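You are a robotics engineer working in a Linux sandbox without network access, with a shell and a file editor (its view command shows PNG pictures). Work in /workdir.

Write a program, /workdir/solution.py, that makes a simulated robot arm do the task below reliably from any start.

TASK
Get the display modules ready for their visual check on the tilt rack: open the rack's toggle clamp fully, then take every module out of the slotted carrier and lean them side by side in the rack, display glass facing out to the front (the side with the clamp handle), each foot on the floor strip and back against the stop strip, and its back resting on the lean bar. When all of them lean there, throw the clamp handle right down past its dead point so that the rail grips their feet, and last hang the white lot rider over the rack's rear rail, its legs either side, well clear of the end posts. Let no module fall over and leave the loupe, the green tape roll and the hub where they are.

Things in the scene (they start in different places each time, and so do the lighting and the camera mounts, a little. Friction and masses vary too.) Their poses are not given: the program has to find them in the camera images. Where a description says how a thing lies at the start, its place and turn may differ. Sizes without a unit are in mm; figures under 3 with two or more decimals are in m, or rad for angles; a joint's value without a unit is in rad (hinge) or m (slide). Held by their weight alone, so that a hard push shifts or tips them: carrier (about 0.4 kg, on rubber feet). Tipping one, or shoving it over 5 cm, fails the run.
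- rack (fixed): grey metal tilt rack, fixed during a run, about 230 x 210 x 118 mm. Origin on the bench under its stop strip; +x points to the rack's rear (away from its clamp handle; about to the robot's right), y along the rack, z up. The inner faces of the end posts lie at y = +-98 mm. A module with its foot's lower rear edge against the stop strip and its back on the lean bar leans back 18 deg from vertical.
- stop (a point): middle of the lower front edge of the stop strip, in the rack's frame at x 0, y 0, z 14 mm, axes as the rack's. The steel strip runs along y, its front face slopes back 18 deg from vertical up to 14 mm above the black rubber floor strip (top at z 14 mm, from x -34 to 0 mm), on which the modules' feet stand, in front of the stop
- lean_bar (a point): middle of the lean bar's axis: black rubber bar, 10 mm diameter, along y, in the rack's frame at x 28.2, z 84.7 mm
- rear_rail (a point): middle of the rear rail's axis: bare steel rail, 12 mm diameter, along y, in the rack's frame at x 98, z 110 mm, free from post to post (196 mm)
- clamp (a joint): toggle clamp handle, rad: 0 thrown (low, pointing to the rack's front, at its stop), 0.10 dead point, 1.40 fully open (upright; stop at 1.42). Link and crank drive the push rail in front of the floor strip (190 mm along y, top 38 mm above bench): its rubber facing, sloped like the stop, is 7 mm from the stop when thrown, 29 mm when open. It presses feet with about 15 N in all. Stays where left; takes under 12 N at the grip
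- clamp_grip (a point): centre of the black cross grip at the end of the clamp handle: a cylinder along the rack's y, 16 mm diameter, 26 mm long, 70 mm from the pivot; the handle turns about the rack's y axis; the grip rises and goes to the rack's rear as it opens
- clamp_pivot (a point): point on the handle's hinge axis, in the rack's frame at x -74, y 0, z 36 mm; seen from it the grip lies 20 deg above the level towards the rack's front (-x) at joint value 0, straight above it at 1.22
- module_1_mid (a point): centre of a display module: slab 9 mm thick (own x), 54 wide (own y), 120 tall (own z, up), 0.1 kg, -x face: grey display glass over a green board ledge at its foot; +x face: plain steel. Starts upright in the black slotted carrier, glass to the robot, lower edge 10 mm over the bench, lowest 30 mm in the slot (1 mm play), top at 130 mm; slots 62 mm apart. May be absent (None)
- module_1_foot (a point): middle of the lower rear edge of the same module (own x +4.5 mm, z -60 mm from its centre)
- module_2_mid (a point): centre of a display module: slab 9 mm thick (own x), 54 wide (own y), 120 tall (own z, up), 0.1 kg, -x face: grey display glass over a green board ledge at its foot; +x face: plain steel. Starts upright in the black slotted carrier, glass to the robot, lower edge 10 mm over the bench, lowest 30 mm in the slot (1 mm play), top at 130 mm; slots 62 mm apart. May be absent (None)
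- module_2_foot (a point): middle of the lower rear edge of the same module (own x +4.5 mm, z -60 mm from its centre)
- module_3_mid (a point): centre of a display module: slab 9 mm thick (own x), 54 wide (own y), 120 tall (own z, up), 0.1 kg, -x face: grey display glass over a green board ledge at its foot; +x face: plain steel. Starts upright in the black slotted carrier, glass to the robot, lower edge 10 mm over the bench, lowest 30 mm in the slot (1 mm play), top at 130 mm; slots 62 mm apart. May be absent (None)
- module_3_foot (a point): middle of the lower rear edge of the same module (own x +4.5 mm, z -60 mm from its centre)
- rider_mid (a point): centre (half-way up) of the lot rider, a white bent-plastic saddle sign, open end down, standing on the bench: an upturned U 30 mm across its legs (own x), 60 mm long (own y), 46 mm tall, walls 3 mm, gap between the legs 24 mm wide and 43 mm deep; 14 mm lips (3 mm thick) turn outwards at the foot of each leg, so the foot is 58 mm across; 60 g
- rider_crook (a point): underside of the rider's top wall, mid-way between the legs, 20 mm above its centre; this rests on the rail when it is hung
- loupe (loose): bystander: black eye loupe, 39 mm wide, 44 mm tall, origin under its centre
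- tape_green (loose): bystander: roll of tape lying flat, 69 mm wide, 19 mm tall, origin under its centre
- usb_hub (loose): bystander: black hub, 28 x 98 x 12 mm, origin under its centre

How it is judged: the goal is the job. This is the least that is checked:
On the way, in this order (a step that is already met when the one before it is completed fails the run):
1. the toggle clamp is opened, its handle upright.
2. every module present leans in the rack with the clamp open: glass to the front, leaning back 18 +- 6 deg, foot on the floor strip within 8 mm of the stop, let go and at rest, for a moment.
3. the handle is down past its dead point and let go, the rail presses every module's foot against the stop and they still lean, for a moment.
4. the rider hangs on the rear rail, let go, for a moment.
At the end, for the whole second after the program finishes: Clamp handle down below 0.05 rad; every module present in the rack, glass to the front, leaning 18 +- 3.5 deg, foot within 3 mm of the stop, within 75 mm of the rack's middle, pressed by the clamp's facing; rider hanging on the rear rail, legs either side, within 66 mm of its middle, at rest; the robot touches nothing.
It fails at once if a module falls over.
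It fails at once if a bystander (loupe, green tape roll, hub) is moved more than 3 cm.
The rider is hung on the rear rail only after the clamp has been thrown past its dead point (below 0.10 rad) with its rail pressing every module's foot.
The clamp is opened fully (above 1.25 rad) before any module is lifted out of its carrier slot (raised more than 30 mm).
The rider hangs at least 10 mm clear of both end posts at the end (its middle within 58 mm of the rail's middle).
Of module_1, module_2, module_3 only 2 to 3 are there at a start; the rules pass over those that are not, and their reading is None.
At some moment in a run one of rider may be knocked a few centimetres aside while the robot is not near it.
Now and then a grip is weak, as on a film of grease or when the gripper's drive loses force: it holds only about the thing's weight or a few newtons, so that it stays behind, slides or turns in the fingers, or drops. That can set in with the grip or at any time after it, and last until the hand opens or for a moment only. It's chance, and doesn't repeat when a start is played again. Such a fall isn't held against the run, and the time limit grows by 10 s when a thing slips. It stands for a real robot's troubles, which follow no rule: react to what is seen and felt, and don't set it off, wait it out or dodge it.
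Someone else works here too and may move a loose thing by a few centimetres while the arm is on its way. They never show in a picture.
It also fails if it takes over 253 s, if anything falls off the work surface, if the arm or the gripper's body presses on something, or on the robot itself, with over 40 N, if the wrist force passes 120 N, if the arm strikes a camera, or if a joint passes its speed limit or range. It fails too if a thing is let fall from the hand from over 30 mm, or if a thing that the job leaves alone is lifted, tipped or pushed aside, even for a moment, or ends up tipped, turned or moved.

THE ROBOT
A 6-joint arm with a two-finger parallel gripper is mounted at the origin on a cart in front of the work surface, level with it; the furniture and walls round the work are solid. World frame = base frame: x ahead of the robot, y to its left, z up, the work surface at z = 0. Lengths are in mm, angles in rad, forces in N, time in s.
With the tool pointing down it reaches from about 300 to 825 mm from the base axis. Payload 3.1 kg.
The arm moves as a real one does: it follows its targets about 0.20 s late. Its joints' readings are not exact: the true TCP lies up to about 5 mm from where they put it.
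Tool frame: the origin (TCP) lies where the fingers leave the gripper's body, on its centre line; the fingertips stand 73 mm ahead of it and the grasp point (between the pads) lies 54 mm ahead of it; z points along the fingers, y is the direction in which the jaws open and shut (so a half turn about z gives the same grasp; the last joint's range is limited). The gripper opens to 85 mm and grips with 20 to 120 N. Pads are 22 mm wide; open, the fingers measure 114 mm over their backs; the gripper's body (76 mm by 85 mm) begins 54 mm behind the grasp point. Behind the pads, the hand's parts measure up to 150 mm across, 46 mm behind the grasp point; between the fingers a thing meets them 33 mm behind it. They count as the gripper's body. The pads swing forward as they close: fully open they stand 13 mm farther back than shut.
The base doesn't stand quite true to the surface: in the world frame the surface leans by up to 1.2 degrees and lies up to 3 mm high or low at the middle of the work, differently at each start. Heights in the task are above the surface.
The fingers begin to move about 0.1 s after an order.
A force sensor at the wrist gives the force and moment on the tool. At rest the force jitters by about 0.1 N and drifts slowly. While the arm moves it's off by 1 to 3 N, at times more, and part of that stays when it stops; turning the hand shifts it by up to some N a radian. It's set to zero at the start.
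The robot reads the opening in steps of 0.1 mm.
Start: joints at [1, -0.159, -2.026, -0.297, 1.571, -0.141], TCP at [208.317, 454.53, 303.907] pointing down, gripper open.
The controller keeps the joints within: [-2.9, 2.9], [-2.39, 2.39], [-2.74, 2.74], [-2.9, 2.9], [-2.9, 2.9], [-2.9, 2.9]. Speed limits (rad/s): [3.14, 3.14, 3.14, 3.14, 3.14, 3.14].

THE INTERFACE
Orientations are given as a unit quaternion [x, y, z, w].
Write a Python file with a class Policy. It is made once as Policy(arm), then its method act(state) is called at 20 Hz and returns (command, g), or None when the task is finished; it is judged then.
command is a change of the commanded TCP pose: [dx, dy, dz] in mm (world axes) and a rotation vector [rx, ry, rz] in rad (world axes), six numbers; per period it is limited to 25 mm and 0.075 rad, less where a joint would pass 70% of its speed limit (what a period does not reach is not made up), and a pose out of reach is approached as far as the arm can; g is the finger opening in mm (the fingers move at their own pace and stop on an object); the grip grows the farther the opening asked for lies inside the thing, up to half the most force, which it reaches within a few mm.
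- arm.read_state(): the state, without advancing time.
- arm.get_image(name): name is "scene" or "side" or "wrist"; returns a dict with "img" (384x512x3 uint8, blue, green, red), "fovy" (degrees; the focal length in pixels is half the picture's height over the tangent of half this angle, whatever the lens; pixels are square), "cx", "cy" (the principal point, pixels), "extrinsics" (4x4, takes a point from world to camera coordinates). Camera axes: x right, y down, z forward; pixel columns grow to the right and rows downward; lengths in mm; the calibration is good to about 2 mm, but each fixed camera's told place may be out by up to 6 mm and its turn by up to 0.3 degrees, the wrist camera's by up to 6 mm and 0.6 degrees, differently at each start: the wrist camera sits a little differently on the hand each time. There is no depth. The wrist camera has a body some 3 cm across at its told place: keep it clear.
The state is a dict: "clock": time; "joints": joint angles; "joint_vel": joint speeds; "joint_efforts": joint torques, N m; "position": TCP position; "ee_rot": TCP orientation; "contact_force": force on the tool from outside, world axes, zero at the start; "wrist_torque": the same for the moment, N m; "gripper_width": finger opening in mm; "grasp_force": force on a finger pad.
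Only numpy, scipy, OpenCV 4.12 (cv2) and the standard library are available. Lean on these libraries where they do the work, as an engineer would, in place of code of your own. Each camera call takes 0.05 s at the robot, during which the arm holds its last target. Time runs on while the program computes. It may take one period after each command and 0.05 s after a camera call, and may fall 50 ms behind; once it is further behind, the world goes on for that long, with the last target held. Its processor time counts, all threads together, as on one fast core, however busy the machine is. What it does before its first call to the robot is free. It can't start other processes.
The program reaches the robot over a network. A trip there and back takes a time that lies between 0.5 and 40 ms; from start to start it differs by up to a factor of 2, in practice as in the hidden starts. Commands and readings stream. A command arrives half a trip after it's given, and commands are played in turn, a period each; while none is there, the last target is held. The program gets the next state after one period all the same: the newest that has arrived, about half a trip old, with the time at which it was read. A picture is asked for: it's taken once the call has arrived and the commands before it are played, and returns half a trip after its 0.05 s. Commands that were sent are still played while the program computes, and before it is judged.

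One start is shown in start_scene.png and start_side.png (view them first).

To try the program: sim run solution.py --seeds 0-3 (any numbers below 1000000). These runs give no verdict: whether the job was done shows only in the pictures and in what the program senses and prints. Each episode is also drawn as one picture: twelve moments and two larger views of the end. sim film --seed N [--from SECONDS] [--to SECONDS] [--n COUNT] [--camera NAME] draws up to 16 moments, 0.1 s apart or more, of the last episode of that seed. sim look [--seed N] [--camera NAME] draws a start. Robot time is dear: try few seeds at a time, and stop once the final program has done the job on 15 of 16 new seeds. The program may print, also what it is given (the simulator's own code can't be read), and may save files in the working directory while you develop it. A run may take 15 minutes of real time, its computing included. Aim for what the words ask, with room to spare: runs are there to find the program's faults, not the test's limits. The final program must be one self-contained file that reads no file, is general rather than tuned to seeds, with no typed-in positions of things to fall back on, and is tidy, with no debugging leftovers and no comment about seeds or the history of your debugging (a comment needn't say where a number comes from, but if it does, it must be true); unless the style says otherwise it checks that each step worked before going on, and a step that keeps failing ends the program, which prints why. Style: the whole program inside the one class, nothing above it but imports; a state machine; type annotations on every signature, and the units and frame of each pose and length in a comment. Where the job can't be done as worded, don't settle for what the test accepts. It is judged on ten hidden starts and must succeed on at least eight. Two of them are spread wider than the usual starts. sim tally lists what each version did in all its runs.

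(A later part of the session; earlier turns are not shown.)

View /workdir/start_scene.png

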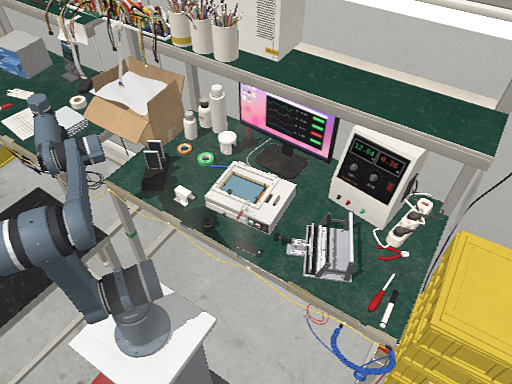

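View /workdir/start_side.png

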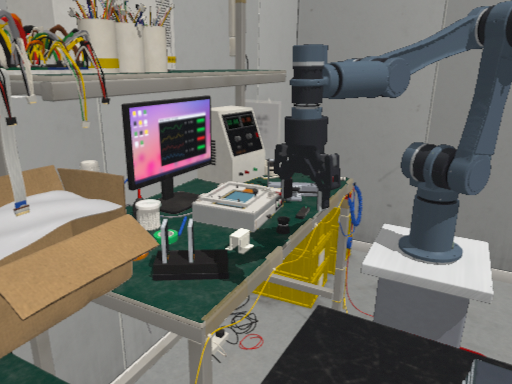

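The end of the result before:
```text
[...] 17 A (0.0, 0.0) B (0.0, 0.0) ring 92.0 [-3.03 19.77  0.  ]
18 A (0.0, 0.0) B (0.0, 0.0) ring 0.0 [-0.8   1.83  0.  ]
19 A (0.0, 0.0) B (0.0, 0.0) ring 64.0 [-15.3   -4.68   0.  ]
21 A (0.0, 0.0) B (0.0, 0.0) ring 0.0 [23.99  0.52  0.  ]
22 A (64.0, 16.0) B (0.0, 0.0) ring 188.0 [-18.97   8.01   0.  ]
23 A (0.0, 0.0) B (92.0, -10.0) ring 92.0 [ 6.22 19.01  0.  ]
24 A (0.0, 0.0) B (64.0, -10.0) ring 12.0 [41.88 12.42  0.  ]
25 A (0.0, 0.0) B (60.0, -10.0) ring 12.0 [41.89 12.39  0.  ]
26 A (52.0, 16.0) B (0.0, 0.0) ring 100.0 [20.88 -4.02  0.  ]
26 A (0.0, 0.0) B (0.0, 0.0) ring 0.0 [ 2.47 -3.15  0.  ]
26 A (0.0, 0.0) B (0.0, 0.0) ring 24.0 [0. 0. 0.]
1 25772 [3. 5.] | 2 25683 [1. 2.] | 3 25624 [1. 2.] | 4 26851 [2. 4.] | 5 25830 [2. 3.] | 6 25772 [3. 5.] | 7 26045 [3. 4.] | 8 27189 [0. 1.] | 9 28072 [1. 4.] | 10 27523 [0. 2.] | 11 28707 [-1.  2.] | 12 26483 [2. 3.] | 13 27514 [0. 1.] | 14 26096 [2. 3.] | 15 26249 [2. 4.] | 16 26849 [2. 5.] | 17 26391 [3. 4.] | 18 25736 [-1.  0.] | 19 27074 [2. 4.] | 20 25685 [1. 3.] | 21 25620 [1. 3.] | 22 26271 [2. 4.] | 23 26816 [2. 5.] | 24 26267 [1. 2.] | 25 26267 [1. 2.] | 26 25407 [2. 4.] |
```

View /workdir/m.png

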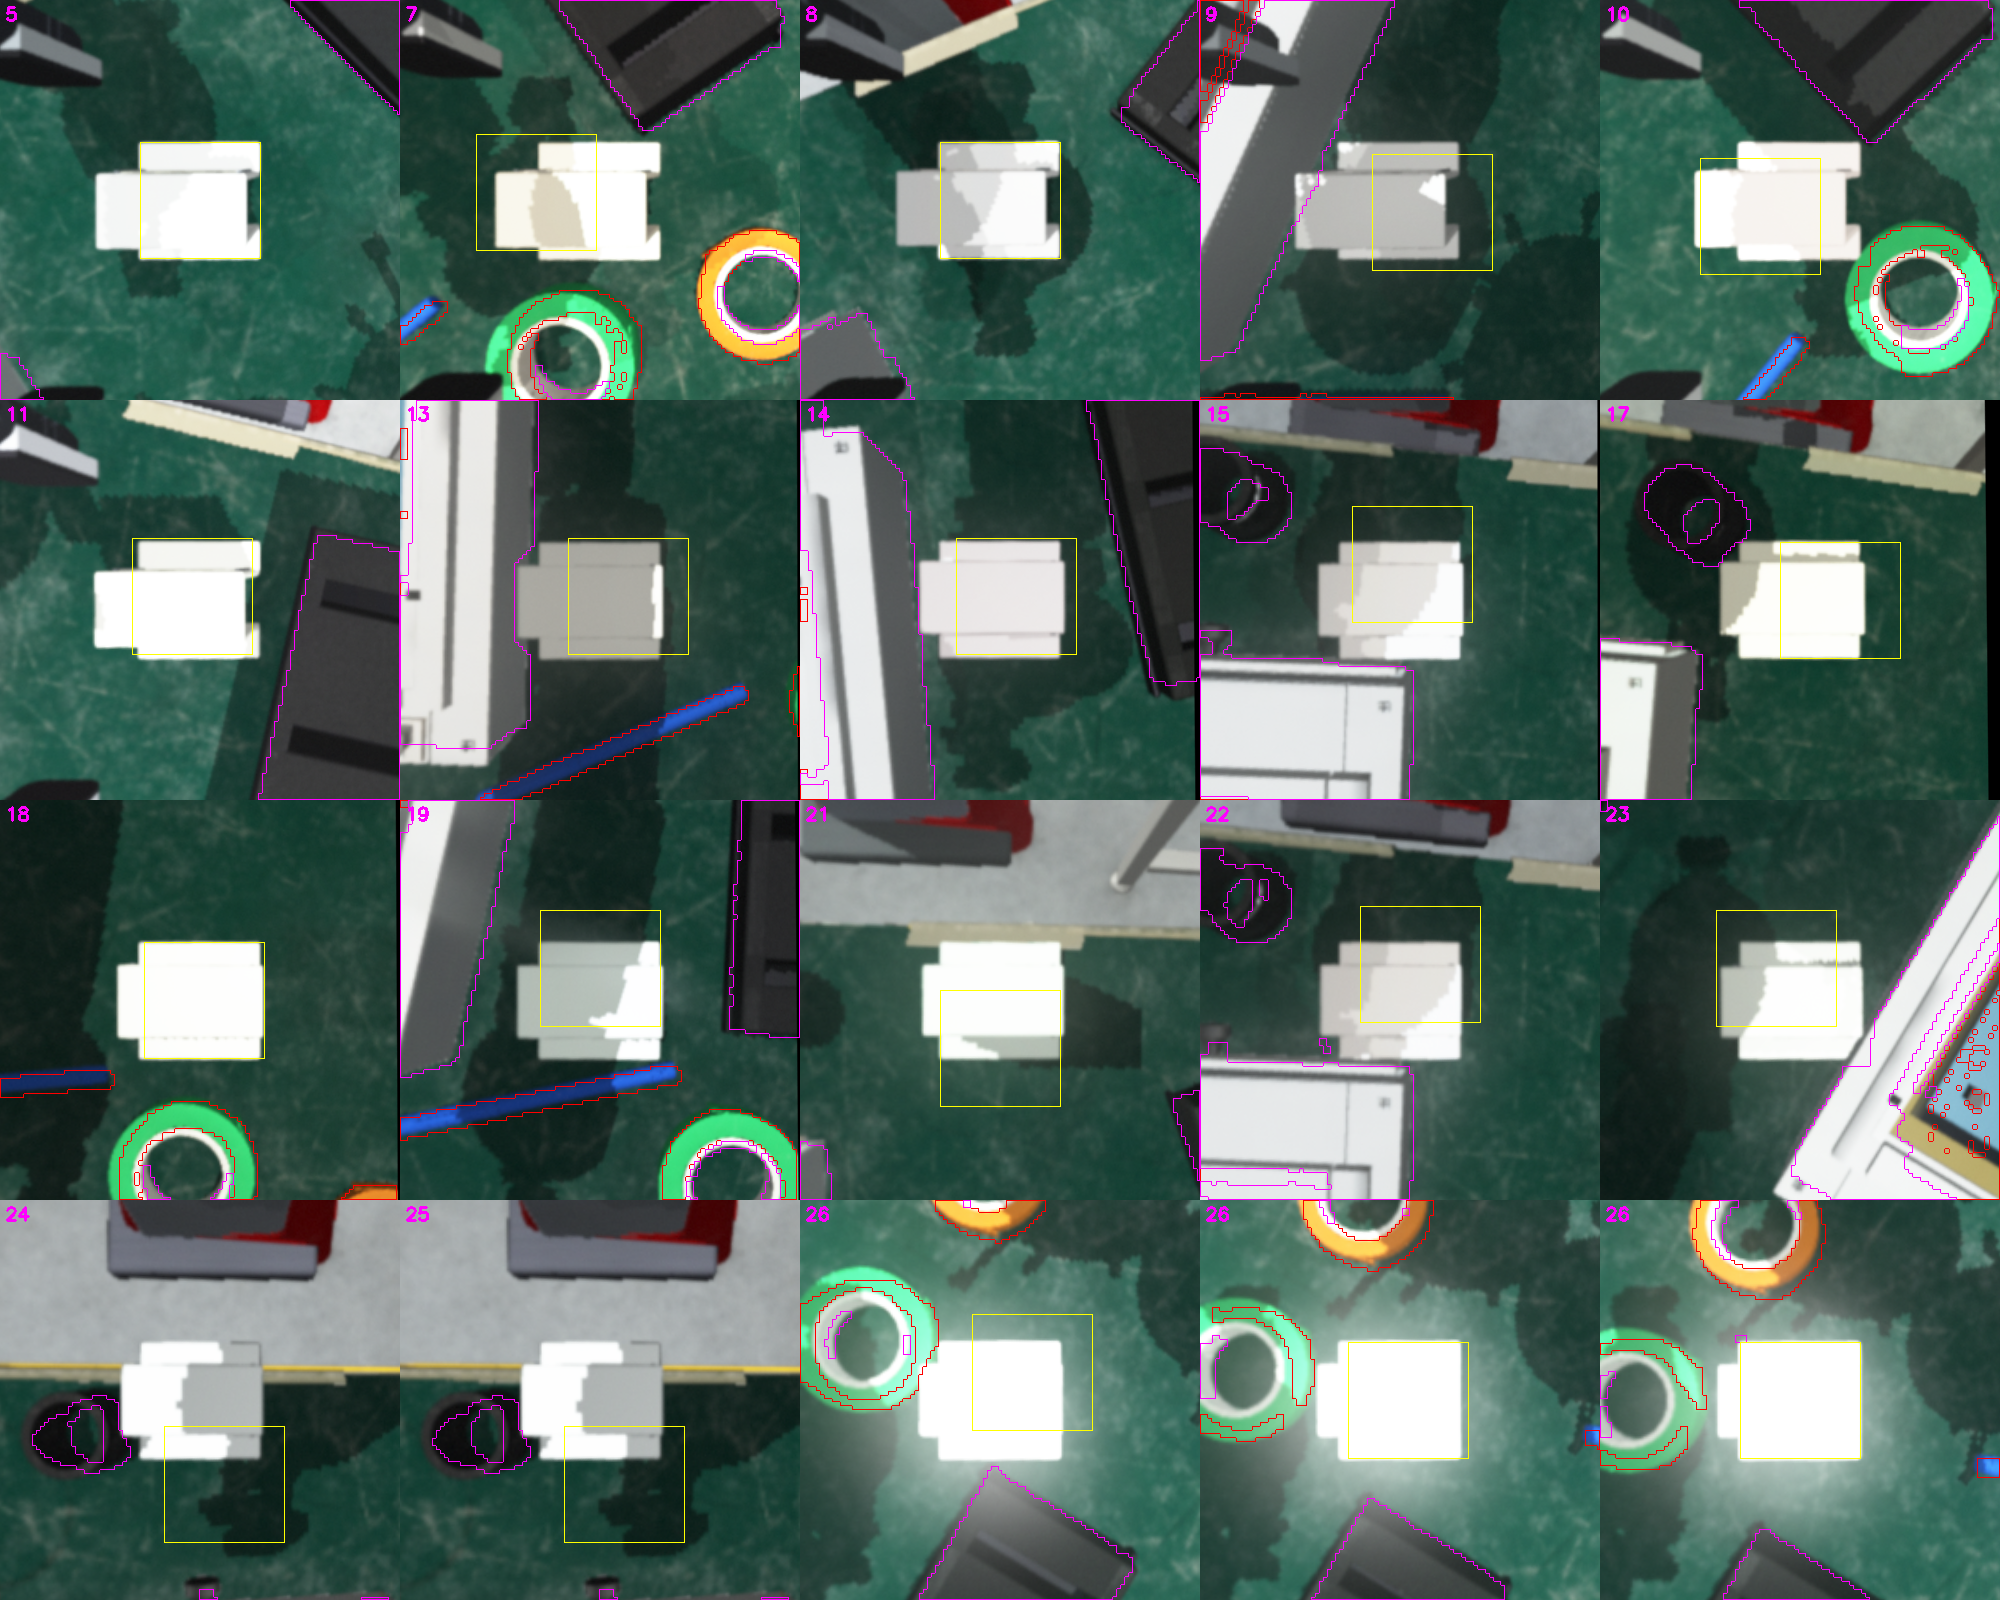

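```bash
cd /workdir && sim run solution.py --seeds 108-115 > o2.txt; grep -v -E 's\] (survey|open clamp|check|find|pick|lean module|throw clamp|hang rider)|printed' o2.txt | sed 's/(forces smoothed[^)]*)//'; sim tally | tail -1
cat > em.py <<'E'
import sys,re,cv2,numpy as np
fs=re.findall(r'seed (\d+) drawn, picture: (\S+)',open(sys.argv[1]).read())
I=[]
for s,f in fs:
    im=cv2.imread(f)[-450:].copy();cv2.putText(im,s,(10,60),0,1.2,(0,0,255),3)
    I.append(np.hstack([im[:340,:420],cv2.resize(cv2.convertScaleAbs(im[160:350,730:1030],alpha=1.5),(537,340),interpolation=cv2.INTER_CUBIC)]))
I+=[I[0]*0]*(len(I)%2)
cv2.imwrite('m.png',np.vstack([np.hstack(I[i:i+2]) for i in range(0,len(I),2)]))
E
python3 em.py o2.txt
```

View /workdir/m.png

```text
seed 108: ran (132.01 s, 2.92 s of it while the program computed)
  peaks : {'wrist_N': 30.01, 'joint_speed': 0.56}; upsets: ['rider knocked at 31.9 s', 'rider was moved 27 mm at 40.1 s']
    [ 130.6 s] done
seed 109: ran (150.63 s, 3.57 s of it while the program computed)
  peaks : {'wrist_N': 37.38, 'joint_speed': 0.49}
    [  99.3 s] the thing has shifted in the fingers; allowing for it
    [ 149.2 s] done
seed 110: ran (138.57 s, 3.08 s of it while the program computed)
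  peaks : {'wrist_N': 32.27, 'joint_speed': 0.49}; upsets: ['rider knocked at 36.8 s']
    [  47.6 s] the grip went weak; trying again
    [ 137.2 s] done
seed 111: ran (178.26 s, 3.08 s of it while the program computed)
  peaks : {'wrist_N': 36.85, 'joint_speed': 0.56}; upsets: ['rider knocked at 22.0 s']
    [ 134.9 s] no room for a finger, so the rider is first slid clear by its ends; trying again
    [ 146.6 s] no room for a finger, so the rider is first slid clear by its ends; trying again
    [ 176.8 s] done
seed 112: ran (174.15 s, 3.82 s of it while the program computed)
  peaks : {'wrist_N': 34.03, 'joint_speed': 0.49}; upsets: ['rider knocked at 29.7 s']
    [  71.5 s] the grip went weak; trying again
    [ 105.0 s] the grip went weak; trying again
    [ 172.8 s] done
seed 113: ran (153.21 s, 3.37 s of it while the program computed)
  peaks : {'wrist_N': 32.52, 'joint_speed': 0.52}
    [ 151.8 s] done
seed 114: ran (153.52 s, 3.31 s of it while the program computed)
  peaks : {'wrist_N': 35.53, 'joint_speed': 0.57}; upsets: ['rider knocked at 46.5 s']
    [ 152.1 s] done
seed 115: ran (130.56 s, 3.02 s of it while the program computed)
  peaks : {'wrist_N': 41.22, 'joint_speed': 0.5}; upsets: ['rider knocked at 8.2 s']
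    [ 129.1 s] done
seed 108 drawn, picture: /workdir/pics/film_46_108.png
seed 109 drawn, picture: /workdir/pics/film_46_109.png
seed 110 drawn, picture: /workdir/pics/film_46_110.png
seed 111 drawn, picture: /workdir/pics/film_46_111.png
seed 112 drawn, picture: /workdir/pics/film_46_112.png
seed 113 drawn, picture: /workdir/pics/film_46_113.png
seed 114 drawn, picture: /workdir/pics/film_46_114.png
seed 115 drawn, picture: /workdir/pics/film_46_115.png
8 run
version 12, solution.py as it stands: 8 runs, on seeds 108-115; peak wrist force 41 N, highest fall 1 mm, largest shift of a thing to be left alone 1 mm
```

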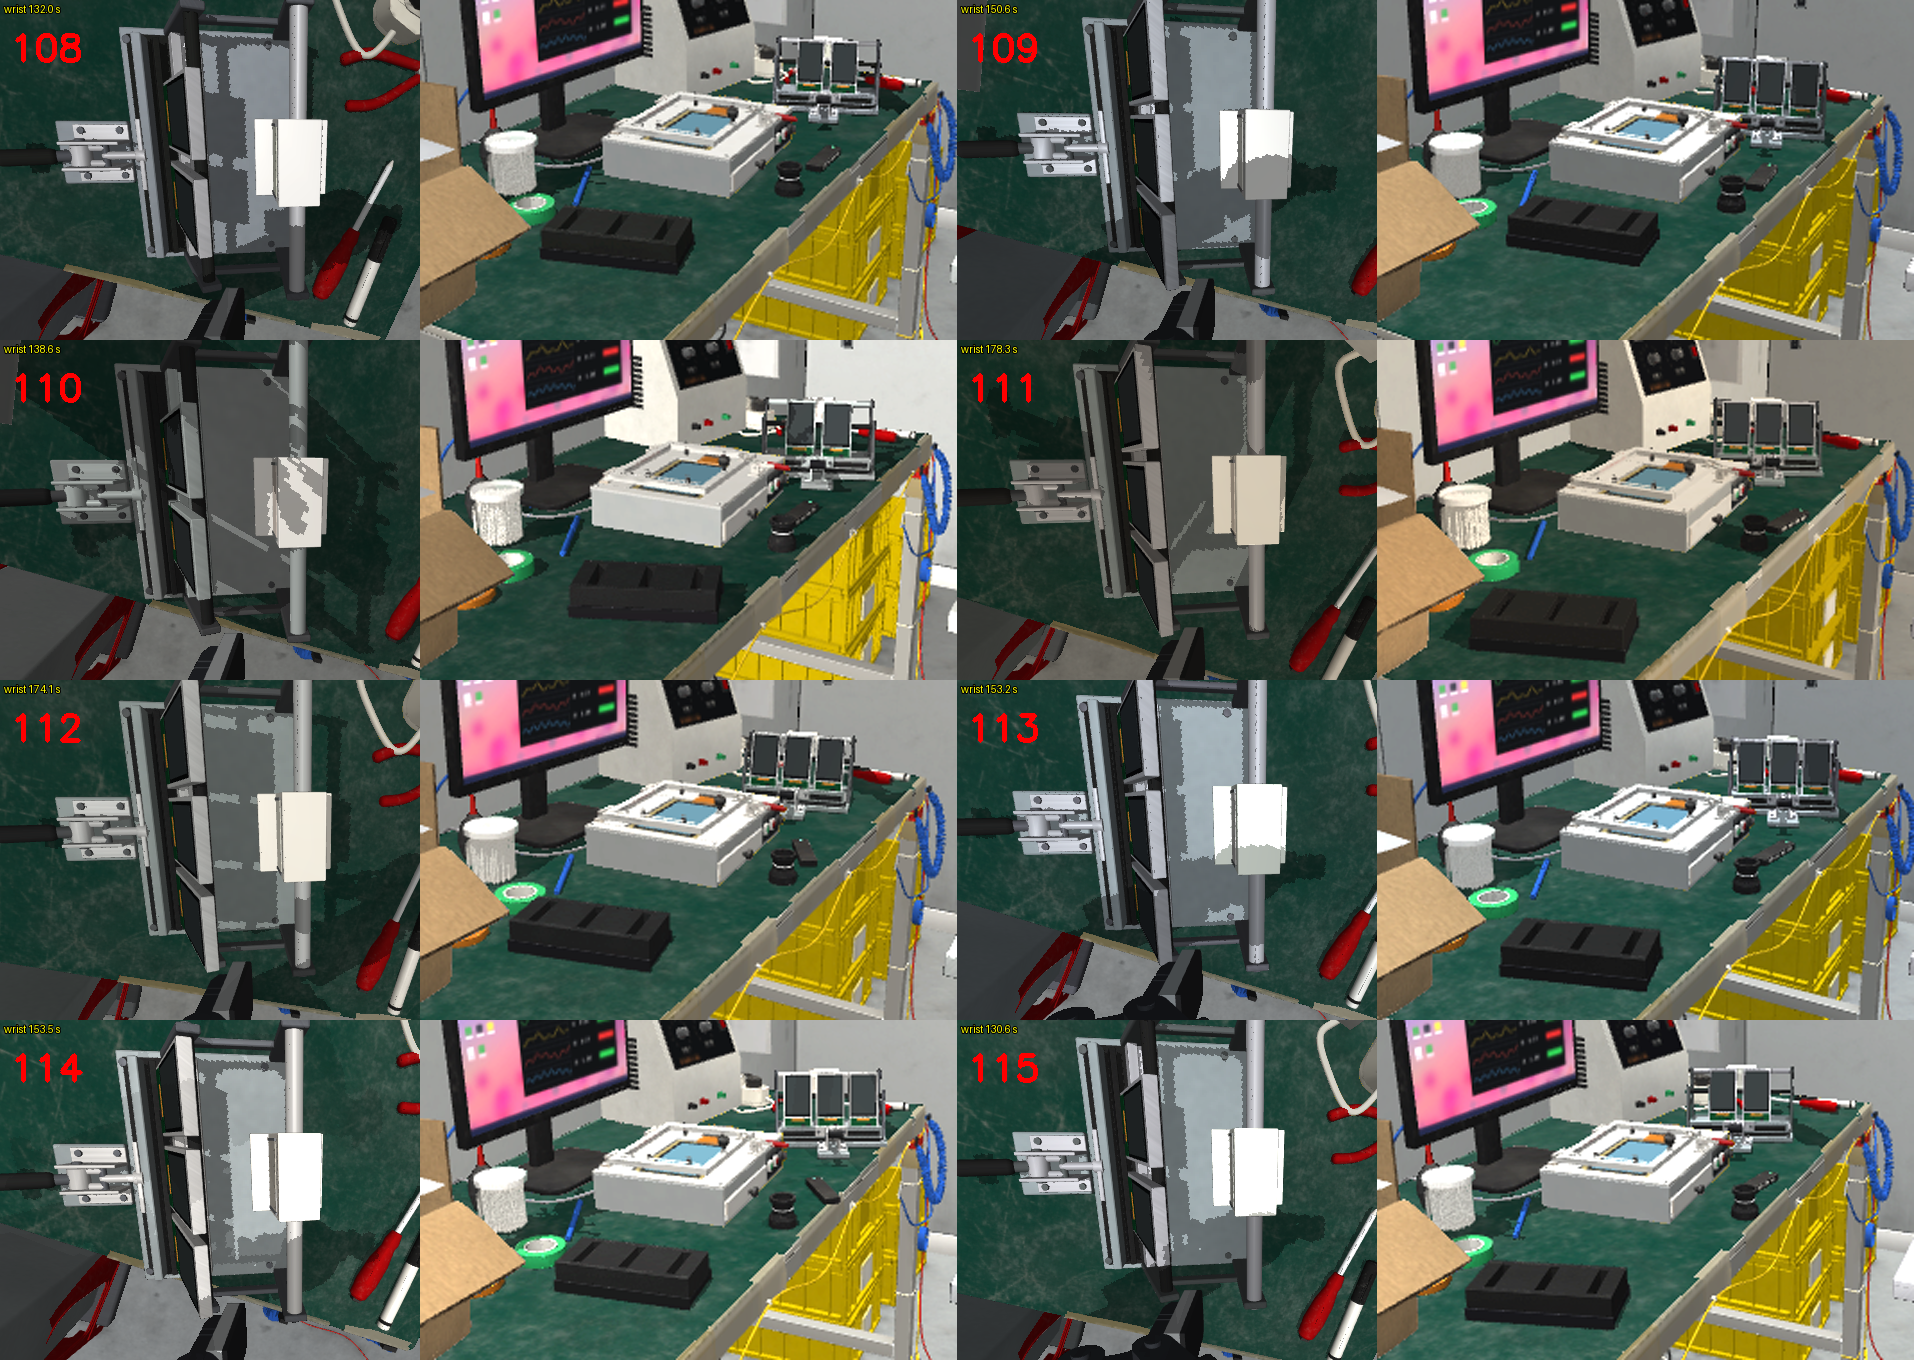

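```bash
cd /workdir && cp $(sim film --seed 111 --from 133 --to 165 --n 16 --camera wrist | awk '{print $2}') m1.png
```

View /workdir/m1.png

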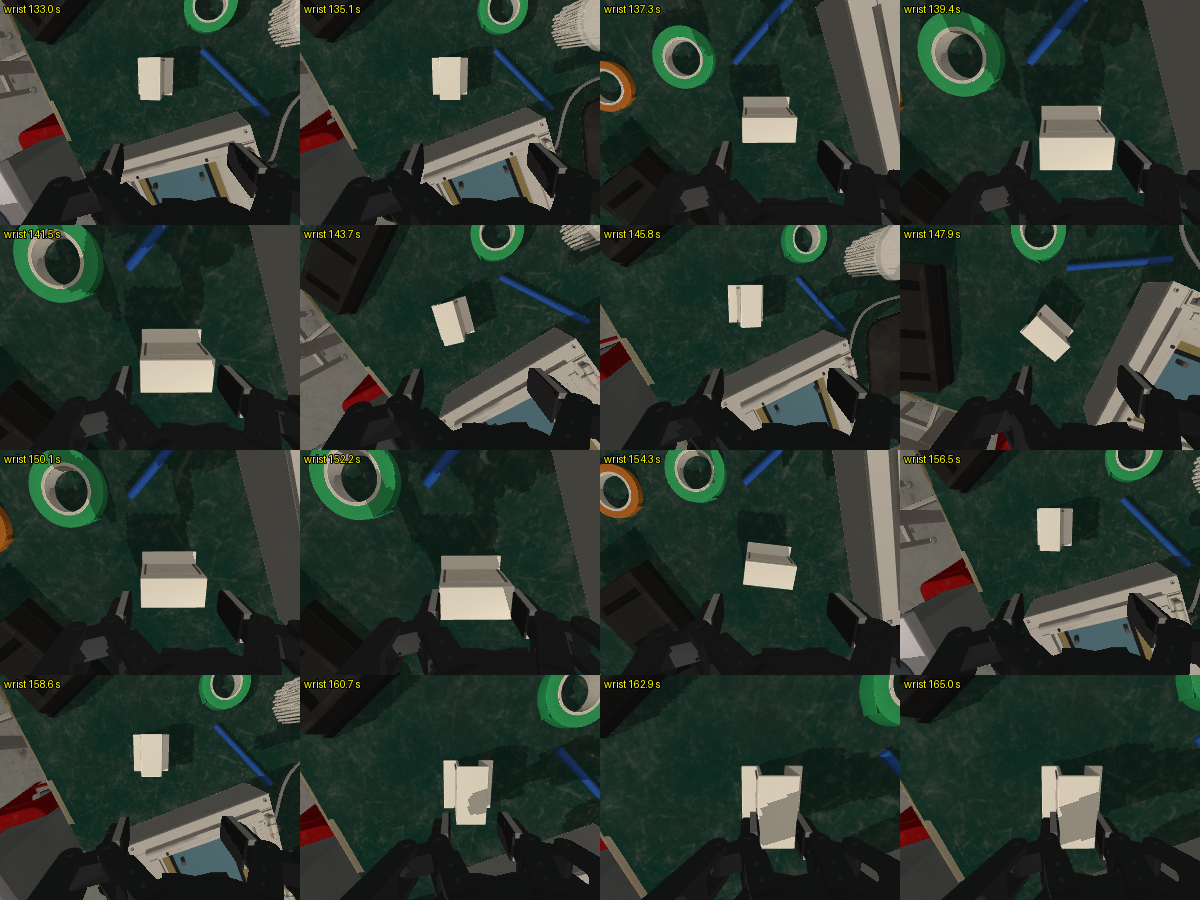

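```bash
cd /workdir && sim run solution.py --seeds 116-123 > o4.txt; grep -v -E 's\] (survey|open clamp|check|find|pick|lean module|throw clamp|hang rider)|printed|drawn' o4.txt | sed 's/(forces smoothed[^)]*)//'; sim tally | tail -1; python3 em.py o4.txt
```

View /workdir/m.png

```text
seed 116: ran (128.23 s, 2.79 s of it while the program computed)
  peaks : {'wrist_N': 32.09, 'joint_speed': 0.54}; upsets: ['rider knocked at 52.9 s']
    [ 126.8 s] done
seed 117: ran (42.79 s, 1.82 s of it while the program computed)
  peaks : {'wrist_N': 30.73, 'joint_speed': 0.51}; upsets: ['rider knocked at 34.2 s']
    [  39.1 s] 1 modules stand in the carrier, not 2; trying again
    [  40.2 s] 1 modules stand in the carrier, not 2; trying again
    [  41.3 s] giving up in state 'find modules': 1 modules stand in the carrier, not 2 (3 failed tries)
seed 118: ran (163.76 s, 3.57 s of it while the program computed)
  peaks : {'wrist_N': 36.07, 'joint_speed': 0.54}; upsets: ['rider was moved 15 mm at 39.9 s', 'rider knocked at 49.5 s']
    [  70.3 s] the grip went weak; trying again
    [ 162.4 s] done
seed 119: ran (142.69 s, 3.13 s of it while the program computed)
  peaks : {'wrist_N': 35.65, 'joint_speed': 0.59}; upsets: ['rider knocked at 28.0 s', 'rider was moved 27 mm at 62.9 s']
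    [  72.9 s] the grip went weak; trying again
    [ 141.3 s] done
seed 120: ran (152.47 s, 3.47 s of it while the program computed)
  peaks : {'wrist_N': 37.23, 'joint_speed': 0.58}
    [ 151.1 s] done
seed 121: ran (162.18 s, 3.23 s of it while the program computed)
  peaks : {'wrist_N': 37.34, 'joint_speed': 0.57}; upsets: ['rider knocked at 33.1 s', 'rider was moved 15 mm at 44.1 s']
    [  70.6 s] the grip went weak; trying again
    [ 120.0 s] no room for a finger, so the rider is first slid clear by its ends; trying again
    [ 132.1 s] no room for a finger, so the rider is first slid clear by its ends; trying again
    [ 153.2 s] the thing has shifted in the fingers; allowing for it
    [ 160.8 s] done
seed 122: ran (129.22 s, 2.82 s of it while the program computed)
  peaks : {'wrist_N': 36.88, 'joint_speed': 0.5}; upsets: ['rider knocked at 42.5 s', 'rider was moved 25 mm at 42.5 s']
    [ 127.8 s] done
seed 123: ran (174.5 s, 3.32 s of it while the program computed)
  peaks : {'wrist_N': 32.37, 'joint_speed': 0.52}; upsets: ['rider was moved 18 mm at 36.7 s', 'rider knocked at 42.6 s']
    [ 132.8 s] no room for a finger, so the rider is first slid clear by its ends; trying again
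    [ 144.5 s] no room for a finger, so the rider is first slid clear by its ends; trying again
    [ 173.1 s] done
8 run
version 12, solution.py as it stands: 16 runs, on seeds 108-123; peak wrist force 41 N, highest fall 1 mm, largest shift of a thing to be left alone 2 mm
```

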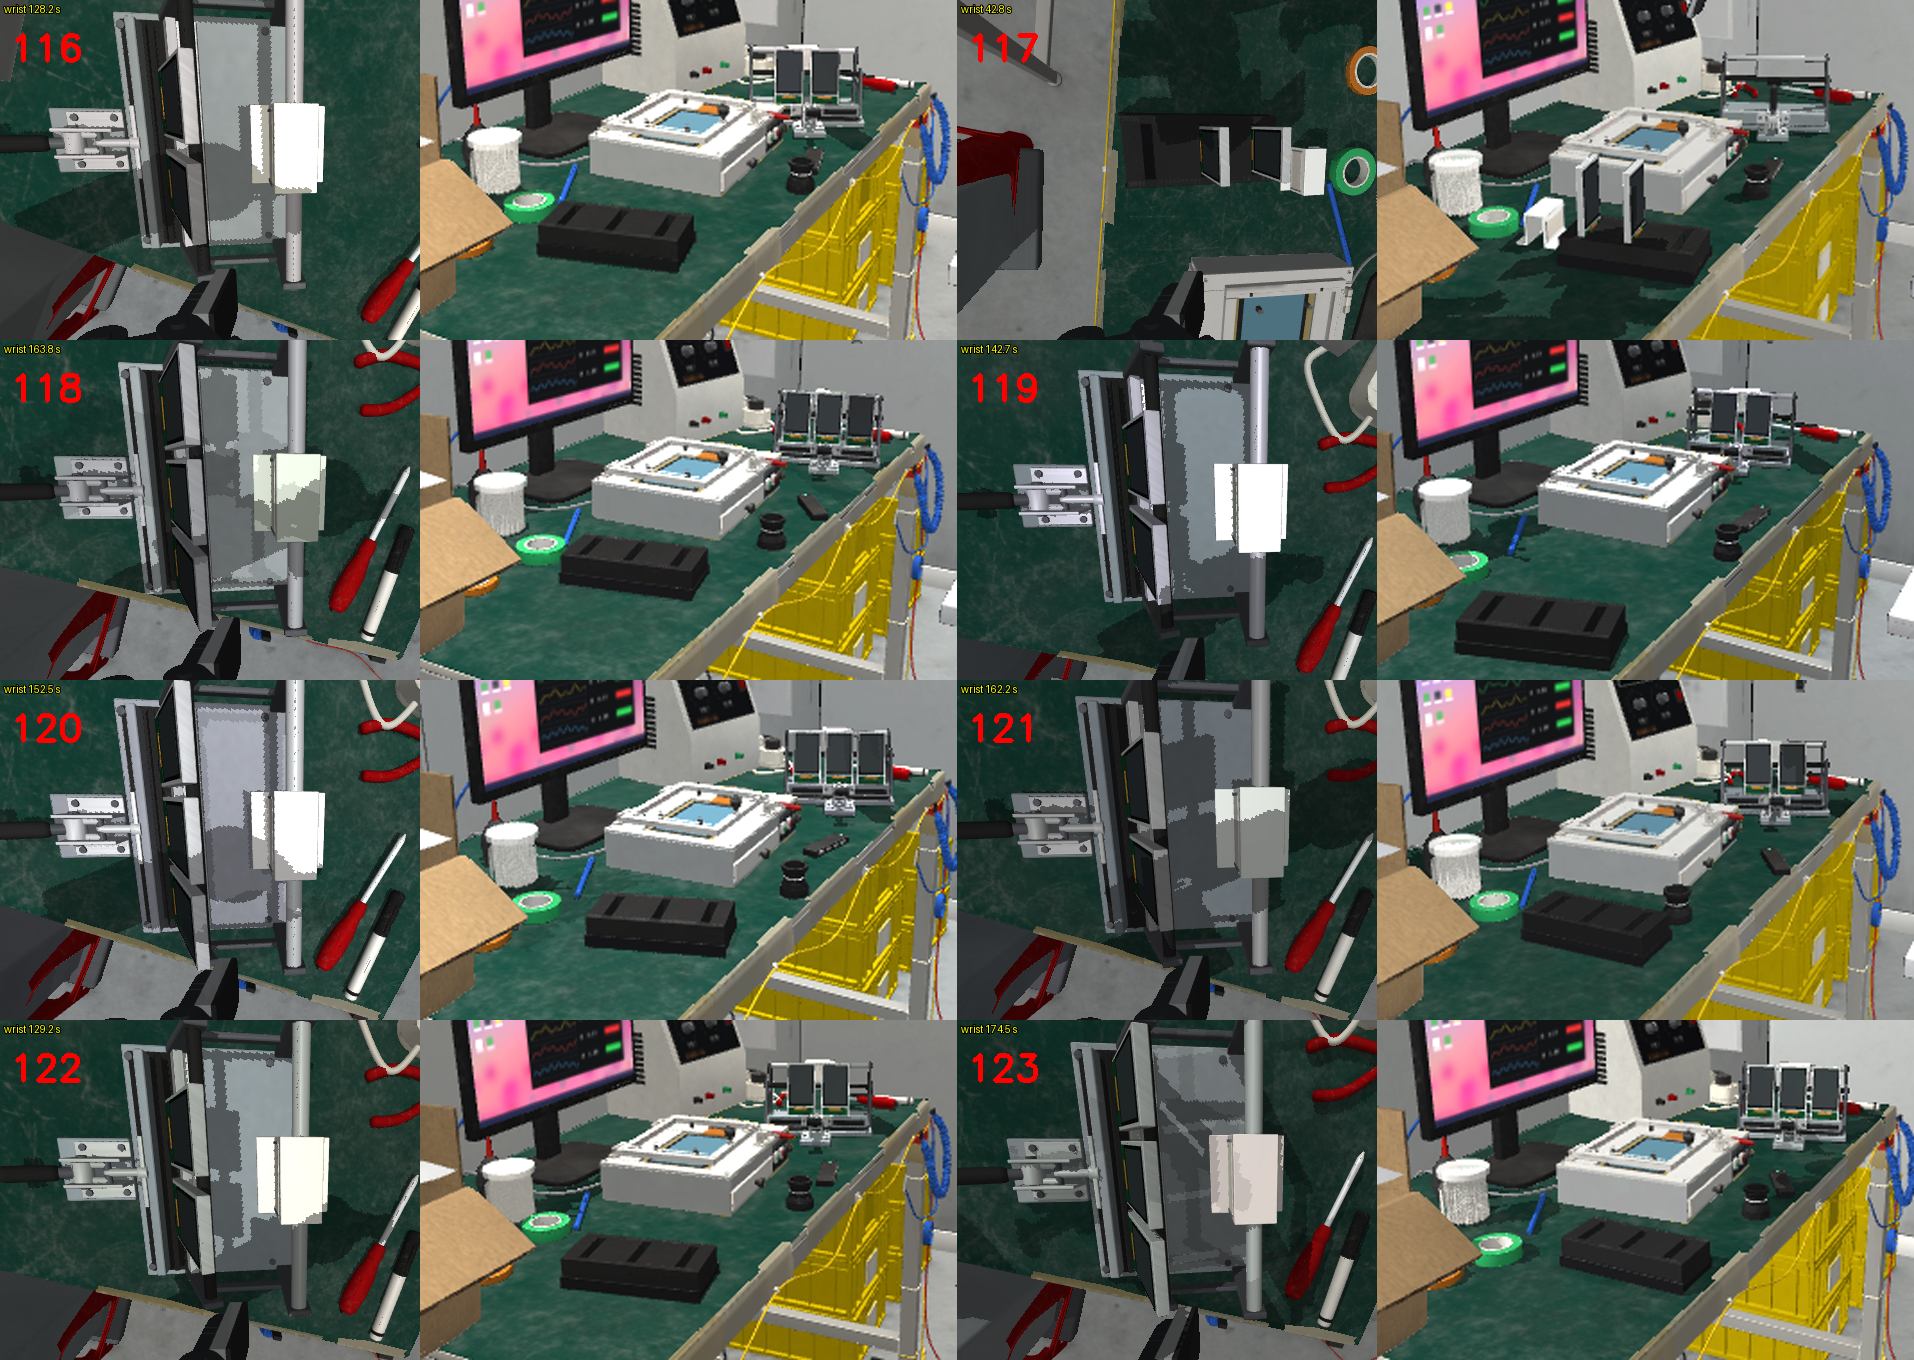

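```bash
cd /workdir && python3 - <<'E'
import subprocess,cv2,numpy as np
def film(s,a,b,n):
    return cv2.imread(subprocess.run(f'sim film --seed {s} --from {a} --to {b} --n {n} --camera wrist',shell=True,capture_output=True,text=True).stdout.split()[-1])
cv2.imwrite('m1.png',cv2.convertScaleAbs(np.vstack([film(117,39,40.1,2),film(121,119.9,132,2),film(123,132.7,144.4,2)]),alpha=1.4))
E
grep -n -i -E 'seed|debug|dbg|open\(' solution.py; sim tally | tail -3; cat o2.txt o4.txt | grep -c 'rider knocked';  cat o2.txt o4.txt | grep -c 'was moved'; cat o2.txt o4.txt | grep -c 'went weak'
```

View /workdir/m1.png

```text
189:    def check_open(self) -> Steps:
version 10, solution.py: 8 runs, on seeds 100-107; peak wrist force 42 N, highest fall 0 mm, largest shift of a thing to be left alone 7 mm
version 11, dev.py: 1 runs, on seeds 104; peak wrist force 39 N, highest fall 0 mm, largest shift of a thing to be left alone 4 mm
version 12, solution.py as it stands: 16 runs, on seeds 108-123; peak wrist force 41 N, highest fall 1 mm, largest shift of a thing to be left alone 2 mm
13
6
6
```

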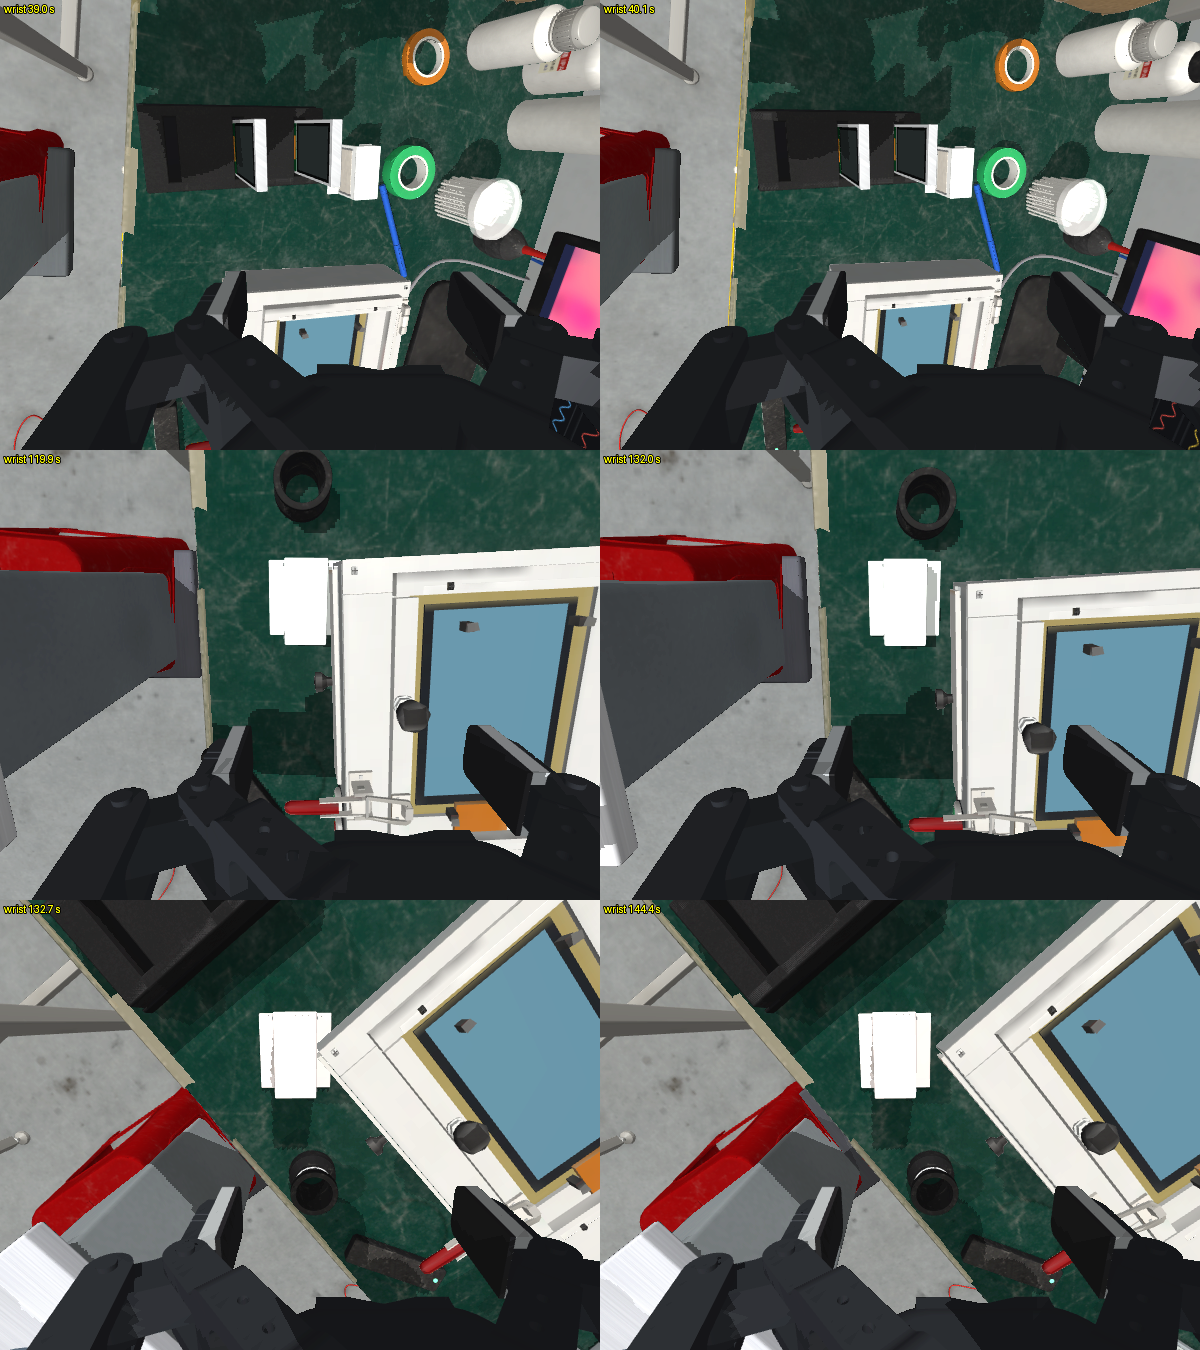

